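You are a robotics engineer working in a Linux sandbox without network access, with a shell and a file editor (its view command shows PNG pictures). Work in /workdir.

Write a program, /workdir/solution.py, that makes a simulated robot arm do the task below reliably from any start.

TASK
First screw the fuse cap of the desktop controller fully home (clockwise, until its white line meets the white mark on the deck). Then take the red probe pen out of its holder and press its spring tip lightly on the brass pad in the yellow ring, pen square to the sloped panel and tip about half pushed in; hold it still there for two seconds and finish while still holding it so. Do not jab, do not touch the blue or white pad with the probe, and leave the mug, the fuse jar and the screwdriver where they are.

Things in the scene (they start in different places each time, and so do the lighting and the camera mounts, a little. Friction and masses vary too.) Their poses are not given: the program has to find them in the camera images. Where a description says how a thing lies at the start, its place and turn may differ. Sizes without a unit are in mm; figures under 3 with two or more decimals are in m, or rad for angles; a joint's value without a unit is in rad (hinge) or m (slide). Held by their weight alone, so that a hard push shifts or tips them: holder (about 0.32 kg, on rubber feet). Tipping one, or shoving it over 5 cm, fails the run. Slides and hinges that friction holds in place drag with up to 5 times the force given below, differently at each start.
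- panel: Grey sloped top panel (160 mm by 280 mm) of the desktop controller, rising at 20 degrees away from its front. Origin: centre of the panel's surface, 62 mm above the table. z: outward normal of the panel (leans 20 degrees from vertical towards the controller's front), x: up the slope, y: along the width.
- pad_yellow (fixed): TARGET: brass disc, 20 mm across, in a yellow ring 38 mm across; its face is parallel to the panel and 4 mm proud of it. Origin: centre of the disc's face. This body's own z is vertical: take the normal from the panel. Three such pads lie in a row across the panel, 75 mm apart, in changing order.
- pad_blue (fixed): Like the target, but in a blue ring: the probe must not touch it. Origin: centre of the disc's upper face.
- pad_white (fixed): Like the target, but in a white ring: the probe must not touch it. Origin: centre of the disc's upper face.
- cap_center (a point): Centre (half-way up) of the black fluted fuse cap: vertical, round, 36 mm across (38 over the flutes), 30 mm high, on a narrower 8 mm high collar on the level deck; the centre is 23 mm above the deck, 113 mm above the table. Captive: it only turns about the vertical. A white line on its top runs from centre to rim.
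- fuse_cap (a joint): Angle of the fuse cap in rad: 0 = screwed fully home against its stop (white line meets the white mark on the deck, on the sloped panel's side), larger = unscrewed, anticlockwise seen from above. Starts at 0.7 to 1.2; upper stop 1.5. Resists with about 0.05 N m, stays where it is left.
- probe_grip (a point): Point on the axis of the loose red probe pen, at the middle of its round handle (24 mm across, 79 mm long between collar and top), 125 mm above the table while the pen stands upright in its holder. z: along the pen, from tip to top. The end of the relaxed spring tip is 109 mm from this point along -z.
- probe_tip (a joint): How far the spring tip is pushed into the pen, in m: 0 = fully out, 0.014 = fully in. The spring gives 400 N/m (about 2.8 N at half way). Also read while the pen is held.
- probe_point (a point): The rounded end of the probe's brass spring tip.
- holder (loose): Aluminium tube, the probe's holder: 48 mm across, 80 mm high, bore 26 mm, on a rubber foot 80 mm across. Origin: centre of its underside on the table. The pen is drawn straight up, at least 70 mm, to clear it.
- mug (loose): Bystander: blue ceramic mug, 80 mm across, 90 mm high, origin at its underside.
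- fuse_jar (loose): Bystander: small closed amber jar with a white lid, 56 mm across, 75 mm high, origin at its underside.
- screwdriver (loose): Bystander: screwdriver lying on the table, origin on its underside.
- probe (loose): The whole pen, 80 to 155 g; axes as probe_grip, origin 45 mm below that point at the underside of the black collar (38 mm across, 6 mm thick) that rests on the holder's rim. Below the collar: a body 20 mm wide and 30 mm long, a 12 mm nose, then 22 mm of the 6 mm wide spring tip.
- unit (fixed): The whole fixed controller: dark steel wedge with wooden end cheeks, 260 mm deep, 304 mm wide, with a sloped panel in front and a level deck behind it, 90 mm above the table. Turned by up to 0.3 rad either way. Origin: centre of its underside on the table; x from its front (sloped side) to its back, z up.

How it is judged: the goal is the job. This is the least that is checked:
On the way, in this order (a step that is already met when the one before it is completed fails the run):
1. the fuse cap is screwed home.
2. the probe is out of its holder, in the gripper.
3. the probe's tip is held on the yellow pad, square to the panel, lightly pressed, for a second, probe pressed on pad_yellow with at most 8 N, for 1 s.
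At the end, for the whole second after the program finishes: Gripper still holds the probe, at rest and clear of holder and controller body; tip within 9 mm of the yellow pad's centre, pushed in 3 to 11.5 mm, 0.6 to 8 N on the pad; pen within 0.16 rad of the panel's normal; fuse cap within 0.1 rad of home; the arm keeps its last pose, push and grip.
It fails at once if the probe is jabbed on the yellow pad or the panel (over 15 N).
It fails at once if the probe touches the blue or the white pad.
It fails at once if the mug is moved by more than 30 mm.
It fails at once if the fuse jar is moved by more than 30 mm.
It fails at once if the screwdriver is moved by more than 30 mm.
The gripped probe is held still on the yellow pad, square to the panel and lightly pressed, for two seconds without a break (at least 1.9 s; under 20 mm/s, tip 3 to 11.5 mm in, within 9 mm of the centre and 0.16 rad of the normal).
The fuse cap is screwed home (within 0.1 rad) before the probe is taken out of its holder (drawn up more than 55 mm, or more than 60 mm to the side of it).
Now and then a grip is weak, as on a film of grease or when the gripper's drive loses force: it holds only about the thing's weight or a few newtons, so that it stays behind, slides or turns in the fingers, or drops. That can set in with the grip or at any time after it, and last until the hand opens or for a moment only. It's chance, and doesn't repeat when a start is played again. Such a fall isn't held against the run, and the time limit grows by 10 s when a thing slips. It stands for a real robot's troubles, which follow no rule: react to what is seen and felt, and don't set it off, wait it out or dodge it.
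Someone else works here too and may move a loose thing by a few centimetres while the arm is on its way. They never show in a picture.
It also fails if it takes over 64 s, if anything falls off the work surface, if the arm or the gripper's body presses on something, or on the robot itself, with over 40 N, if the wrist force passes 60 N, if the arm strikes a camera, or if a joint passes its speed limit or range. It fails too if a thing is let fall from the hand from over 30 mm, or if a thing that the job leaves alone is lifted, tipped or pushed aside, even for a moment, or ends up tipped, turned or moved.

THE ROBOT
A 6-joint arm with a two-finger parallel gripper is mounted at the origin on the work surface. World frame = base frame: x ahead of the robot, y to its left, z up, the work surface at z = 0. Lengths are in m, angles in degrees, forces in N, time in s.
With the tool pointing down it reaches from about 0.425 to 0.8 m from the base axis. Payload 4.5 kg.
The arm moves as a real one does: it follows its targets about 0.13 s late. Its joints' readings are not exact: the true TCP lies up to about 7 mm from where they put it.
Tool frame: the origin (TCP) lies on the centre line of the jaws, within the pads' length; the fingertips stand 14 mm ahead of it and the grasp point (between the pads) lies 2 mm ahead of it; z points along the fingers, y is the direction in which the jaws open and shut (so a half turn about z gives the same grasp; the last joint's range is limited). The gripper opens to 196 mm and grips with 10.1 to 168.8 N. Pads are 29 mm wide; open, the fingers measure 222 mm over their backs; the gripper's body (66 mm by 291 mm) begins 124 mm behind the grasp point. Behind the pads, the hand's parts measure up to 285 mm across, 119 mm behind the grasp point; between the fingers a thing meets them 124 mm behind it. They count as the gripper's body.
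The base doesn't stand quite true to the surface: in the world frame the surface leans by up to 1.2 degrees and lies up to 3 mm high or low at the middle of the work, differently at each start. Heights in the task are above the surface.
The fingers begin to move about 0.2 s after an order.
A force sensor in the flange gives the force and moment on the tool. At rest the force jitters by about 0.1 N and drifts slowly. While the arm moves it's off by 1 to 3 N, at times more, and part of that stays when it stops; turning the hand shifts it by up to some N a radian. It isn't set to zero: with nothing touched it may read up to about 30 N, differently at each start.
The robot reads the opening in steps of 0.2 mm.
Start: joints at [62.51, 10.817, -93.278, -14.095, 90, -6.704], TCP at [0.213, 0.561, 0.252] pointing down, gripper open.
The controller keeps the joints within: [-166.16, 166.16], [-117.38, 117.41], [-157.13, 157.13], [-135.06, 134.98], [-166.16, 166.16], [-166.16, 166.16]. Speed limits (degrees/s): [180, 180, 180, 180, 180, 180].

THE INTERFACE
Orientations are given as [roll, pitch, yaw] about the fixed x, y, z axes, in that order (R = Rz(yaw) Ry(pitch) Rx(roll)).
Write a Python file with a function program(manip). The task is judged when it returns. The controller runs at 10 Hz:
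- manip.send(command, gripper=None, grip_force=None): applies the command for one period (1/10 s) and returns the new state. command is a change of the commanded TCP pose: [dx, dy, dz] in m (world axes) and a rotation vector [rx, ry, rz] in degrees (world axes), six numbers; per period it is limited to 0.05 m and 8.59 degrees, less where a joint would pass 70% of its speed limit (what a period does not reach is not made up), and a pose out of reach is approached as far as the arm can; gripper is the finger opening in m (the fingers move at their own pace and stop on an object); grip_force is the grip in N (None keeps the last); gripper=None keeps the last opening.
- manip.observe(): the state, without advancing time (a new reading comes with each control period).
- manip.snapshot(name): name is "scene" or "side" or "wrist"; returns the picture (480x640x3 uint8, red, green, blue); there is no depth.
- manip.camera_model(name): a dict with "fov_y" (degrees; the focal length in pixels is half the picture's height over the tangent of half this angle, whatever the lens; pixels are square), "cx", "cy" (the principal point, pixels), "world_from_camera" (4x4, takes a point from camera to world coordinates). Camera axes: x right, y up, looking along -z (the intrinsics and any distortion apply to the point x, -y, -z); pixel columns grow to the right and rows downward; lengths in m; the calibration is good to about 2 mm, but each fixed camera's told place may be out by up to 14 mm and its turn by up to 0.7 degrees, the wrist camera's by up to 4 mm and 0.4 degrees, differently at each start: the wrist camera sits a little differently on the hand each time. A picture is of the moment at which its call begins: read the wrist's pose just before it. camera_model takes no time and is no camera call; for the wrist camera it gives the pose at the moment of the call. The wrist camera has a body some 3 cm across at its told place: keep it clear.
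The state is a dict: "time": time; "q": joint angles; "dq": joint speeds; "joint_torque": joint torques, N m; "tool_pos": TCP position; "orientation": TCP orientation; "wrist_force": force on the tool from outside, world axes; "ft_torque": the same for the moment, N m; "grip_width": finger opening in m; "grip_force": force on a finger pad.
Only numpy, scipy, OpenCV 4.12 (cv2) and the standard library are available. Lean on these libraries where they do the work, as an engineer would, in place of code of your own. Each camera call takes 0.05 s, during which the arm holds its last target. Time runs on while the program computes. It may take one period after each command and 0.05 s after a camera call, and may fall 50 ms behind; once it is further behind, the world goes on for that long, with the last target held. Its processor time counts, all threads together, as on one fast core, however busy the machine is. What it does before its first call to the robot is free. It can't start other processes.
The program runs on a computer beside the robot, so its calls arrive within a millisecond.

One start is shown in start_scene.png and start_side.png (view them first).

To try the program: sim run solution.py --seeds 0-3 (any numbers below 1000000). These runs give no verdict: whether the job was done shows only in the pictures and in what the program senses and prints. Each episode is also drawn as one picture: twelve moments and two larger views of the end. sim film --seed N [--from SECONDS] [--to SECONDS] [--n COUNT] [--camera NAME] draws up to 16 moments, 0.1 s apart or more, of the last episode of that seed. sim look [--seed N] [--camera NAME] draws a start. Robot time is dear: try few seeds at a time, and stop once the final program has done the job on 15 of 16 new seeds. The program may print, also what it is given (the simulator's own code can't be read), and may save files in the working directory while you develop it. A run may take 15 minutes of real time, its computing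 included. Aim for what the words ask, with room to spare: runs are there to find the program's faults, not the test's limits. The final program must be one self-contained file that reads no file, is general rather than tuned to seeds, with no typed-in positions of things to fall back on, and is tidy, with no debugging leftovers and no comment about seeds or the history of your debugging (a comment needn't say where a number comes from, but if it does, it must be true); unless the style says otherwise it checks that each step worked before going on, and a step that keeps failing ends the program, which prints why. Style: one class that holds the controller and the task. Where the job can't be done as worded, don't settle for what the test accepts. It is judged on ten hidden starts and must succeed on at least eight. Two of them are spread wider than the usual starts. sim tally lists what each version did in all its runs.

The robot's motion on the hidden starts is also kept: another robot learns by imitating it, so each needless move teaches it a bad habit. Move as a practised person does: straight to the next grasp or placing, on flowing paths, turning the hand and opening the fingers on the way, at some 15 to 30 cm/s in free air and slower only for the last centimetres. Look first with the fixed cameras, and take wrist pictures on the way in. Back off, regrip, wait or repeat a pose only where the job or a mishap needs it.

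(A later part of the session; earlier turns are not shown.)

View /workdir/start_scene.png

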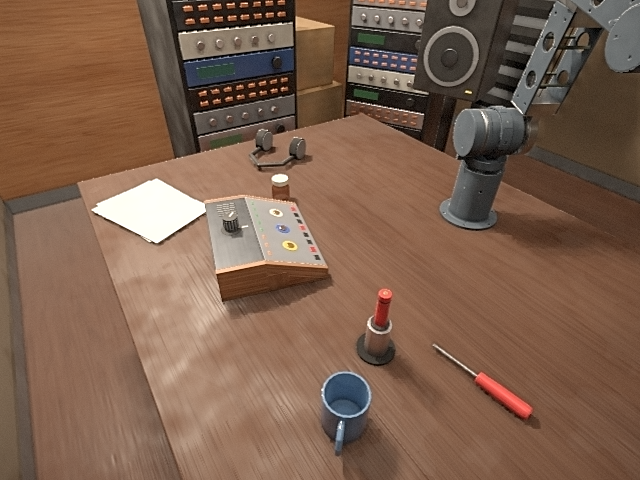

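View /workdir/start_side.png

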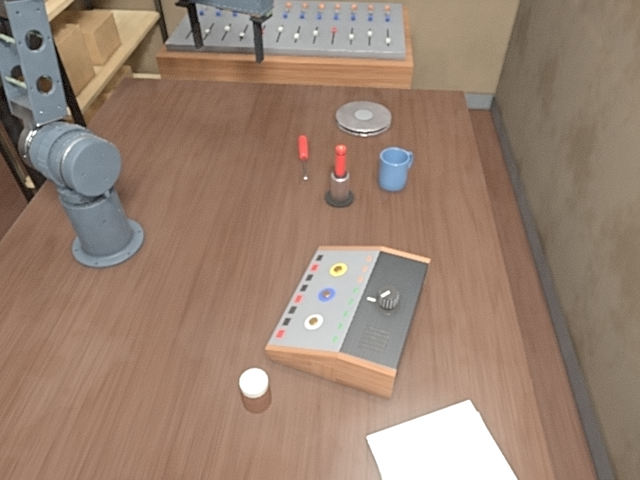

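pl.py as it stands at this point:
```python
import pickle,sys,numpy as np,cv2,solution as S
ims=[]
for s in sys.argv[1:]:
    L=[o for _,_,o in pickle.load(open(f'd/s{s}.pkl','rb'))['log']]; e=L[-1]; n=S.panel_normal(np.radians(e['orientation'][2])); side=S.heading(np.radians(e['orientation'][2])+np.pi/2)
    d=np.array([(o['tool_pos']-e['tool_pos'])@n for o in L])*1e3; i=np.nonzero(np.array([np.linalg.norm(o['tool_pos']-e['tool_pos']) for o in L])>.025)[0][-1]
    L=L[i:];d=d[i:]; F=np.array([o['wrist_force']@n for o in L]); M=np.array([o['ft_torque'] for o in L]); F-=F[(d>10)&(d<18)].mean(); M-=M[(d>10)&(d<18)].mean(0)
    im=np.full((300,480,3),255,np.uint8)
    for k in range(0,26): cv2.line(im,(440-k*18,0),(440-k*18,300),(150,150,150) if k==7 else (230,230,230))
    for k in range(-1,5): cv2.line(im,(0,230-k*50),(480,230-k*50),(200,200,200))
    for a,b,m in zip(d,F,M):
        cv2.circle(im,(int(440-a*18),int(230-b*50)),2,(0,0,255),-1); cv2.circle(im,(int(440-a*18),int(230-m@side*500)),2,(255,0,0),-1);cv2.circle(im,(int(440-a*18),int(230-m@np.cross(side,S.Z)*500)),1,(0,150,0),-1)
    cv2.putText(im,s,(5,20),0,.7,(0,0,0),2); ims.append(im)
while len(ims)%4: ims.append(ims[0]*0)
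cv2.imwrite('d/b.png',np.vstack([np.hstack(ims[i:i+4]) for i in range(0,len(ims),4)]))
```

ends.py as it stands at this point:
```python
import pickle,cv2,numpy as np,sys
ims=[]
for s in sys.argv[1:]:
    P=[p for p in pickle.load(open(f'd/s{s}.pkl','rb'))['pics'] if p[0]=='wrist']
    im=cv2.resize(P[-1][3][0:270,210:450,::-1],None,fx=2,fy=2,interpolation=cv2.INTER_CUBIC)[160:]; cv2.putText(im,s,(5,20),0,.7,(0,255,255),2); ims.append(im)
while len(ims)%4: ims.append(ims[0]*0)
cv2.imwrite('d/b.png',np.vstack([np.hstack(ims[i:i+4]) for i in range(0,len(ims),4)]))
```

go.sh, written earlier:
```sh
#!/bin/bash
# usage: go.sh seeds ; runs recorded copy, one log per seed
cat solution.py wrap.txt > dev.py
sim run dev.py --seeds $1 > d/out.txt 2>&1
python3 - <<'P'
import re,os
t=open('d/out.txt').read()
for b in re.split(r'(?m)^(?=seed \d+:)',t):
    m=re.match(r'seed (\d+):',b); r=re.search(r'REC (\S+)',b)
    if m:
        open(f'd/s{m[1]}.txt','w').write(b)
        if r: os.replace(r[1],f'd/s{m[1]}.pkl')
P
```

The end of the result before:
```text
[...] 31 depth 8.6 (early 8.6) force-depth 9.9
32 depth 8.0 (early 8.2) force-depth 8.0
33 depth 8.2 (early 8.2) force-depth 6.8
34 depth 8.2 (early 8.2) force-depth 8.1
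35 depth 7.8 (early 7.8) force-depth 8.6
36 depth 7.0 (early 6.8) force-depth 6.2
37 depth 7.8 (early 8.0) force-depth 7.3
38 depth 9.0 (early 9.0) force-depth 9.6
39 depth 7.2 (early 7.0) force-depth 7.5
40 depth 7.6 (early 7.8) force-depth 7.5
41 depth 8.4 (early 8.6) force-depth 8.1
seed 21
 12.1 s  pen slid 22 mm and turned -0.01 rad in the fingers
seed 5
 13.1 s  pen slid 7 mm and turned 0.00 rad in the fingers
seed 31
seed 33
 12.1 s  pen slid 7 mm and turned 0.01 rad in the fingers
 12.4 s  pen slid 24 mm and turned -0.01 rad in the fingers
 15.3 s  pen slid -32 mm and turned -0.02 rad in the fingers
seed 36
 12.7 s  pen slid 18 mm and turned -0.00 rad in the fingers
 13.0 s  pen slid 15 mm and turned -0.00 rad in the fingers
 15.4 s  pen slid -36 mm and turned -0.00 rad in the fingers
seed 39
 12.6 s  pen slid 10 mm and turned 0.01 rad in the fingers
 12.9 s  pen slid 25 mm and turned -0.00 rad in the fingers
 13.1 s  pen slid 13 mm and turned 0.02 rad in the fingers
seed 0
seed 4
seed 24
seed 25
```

```bash
cd /workdir; ./go.sh 50-59; grep -v "REC\|drawn\|printed" d/out.txt | sed 's/(forces.*limit)//'; python3 pl.py $(seq 50 59); cp d/b.png d/c.png; python3 ends.py $(seq 50 59)
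```

View /workdir/d/c.png

View /workdir/d/b.png

```text
seed 50: ran (24.74 s, 0.29 s of it while the program computed)
  peaks : {'wrist_N': 17.78, 'joint_speed': 0.3}
      7.9 s  cap is home (-0.019 rad, stop felt)
     12.2 s  grip has weakened to 6 N
     12.2 s  pen is not firmly held: setting it back and gripping again
     17.0 s  pen is out of its holder and in the fingers
     23.4 s  holding the tip on the yellow pad with 2.4 N
seed 51: ran (22.86 s, 0.26 s of it while the program computed)
  peaks : {'wrist_N': 10.39, 'joint_speed': 0.31}
      8.0 s  cap is home (-0.036 rad, stop felt)
     15.4 s  pen is out of its holder and in the fingers
     21.6 s  holding the tip on the yellow pad with 2.8 N
seed 52: ran (22.02 s, 0.12 s of it while the program computed)
  peaks : {'wrist_N': 6.98, 'joint_speed': 0.34}
      8.0 s  cap is home (-0.010 rad, stop felt)
     13.6 s  grip has weakened to 8 N
     13.7 s  pen slid 8 mm and turned -0.02 rad in the fingers
     14.2 s  pen is out of its holder and in the fingers
     20.7 s  holding the tip on the yellow pad with 2.6 N
seed 53: ran (21.76 s, 0.11 s of it while the program computed)
  peaks : {'wrist_N': 22.38, 'joint_speed': 0.29}
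      7.9 s  cap is home (-0.008 rad, stop felt)
     13.9 s  pen is out of its holder and in the fingers
     20.5 s  holding the tip on the yellow pad with 2.7 N
seed 54: ran (23.82 s, 0.23 s of it while the program computed)
  peaks : {'wrist_N': 17.47, 'joint_speed': 0.29}
      8.6 s  cap is home (0.020 rad, stop felt)
     16.3 s  pen is out of its holder and in the fingers
     22.5 s  holding the tip on the yellow pad with 2.5 N
seed 55: ran (21.65 s, 0.2 s of it while the program computed)
  peaks : {'wrist_N': 9.89, 'joint_speed': 0.31}
      7.8 s  cap is home (-0.003 rad, stop felt)
     13.7 s  pen is out of its holder and in the fingers
     20.4 s  holding the tip on the yellow pad with 1.8 N
seed 56: ran (23.01 s, 0.21 s of it while the program computed)
  peaks : {'wrist_N': 24.24, 'joint_speed': 0.28}
      8.0 s  cap is home (-0.016 rad, stop felt)
     15.2 s  pen is out of its holder and in the fingers
     21.7 s  holding the tip on the yellow pad with 2.7 N
seed 57: ran (21.36 s, 0.26 s of it while the program computed)
  peaks : {'wrist_N': 6.71, 'joint_speed': 0.28}
      7.9 s  cap is home (-0.013 rad, stop felt)
     13.8 s  pen is out of its holder and in the fingers
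     20.1 s  holding the tip on the yellow pad with 2.8 N
seed 58: ran (21.37 s, 0.12 s of it while the program computed)
  peaks : {'wrist_N': 9.17, 'joint_speed': 0.48}
      8.0 s  cap is home (-0.002 rad, stop felt)
     13.7 s  pen is out of its holder and in the fingers
     20.1 s  holding the tip on the yellow pad with 3.2 N
seed 59: ran (22.97 s, 0.17 s of it while the program computed)
  peaks : {'wrist_N': 12.94, 'joint_speed': 0.3}
      8.2 s  cap is home (-0.006 rad, stop felt)
     15.2 s  pen is out of its holder and in the fingers
     21.7 s  holding the tip on the yellow pad with 2.6 N
10 run
```

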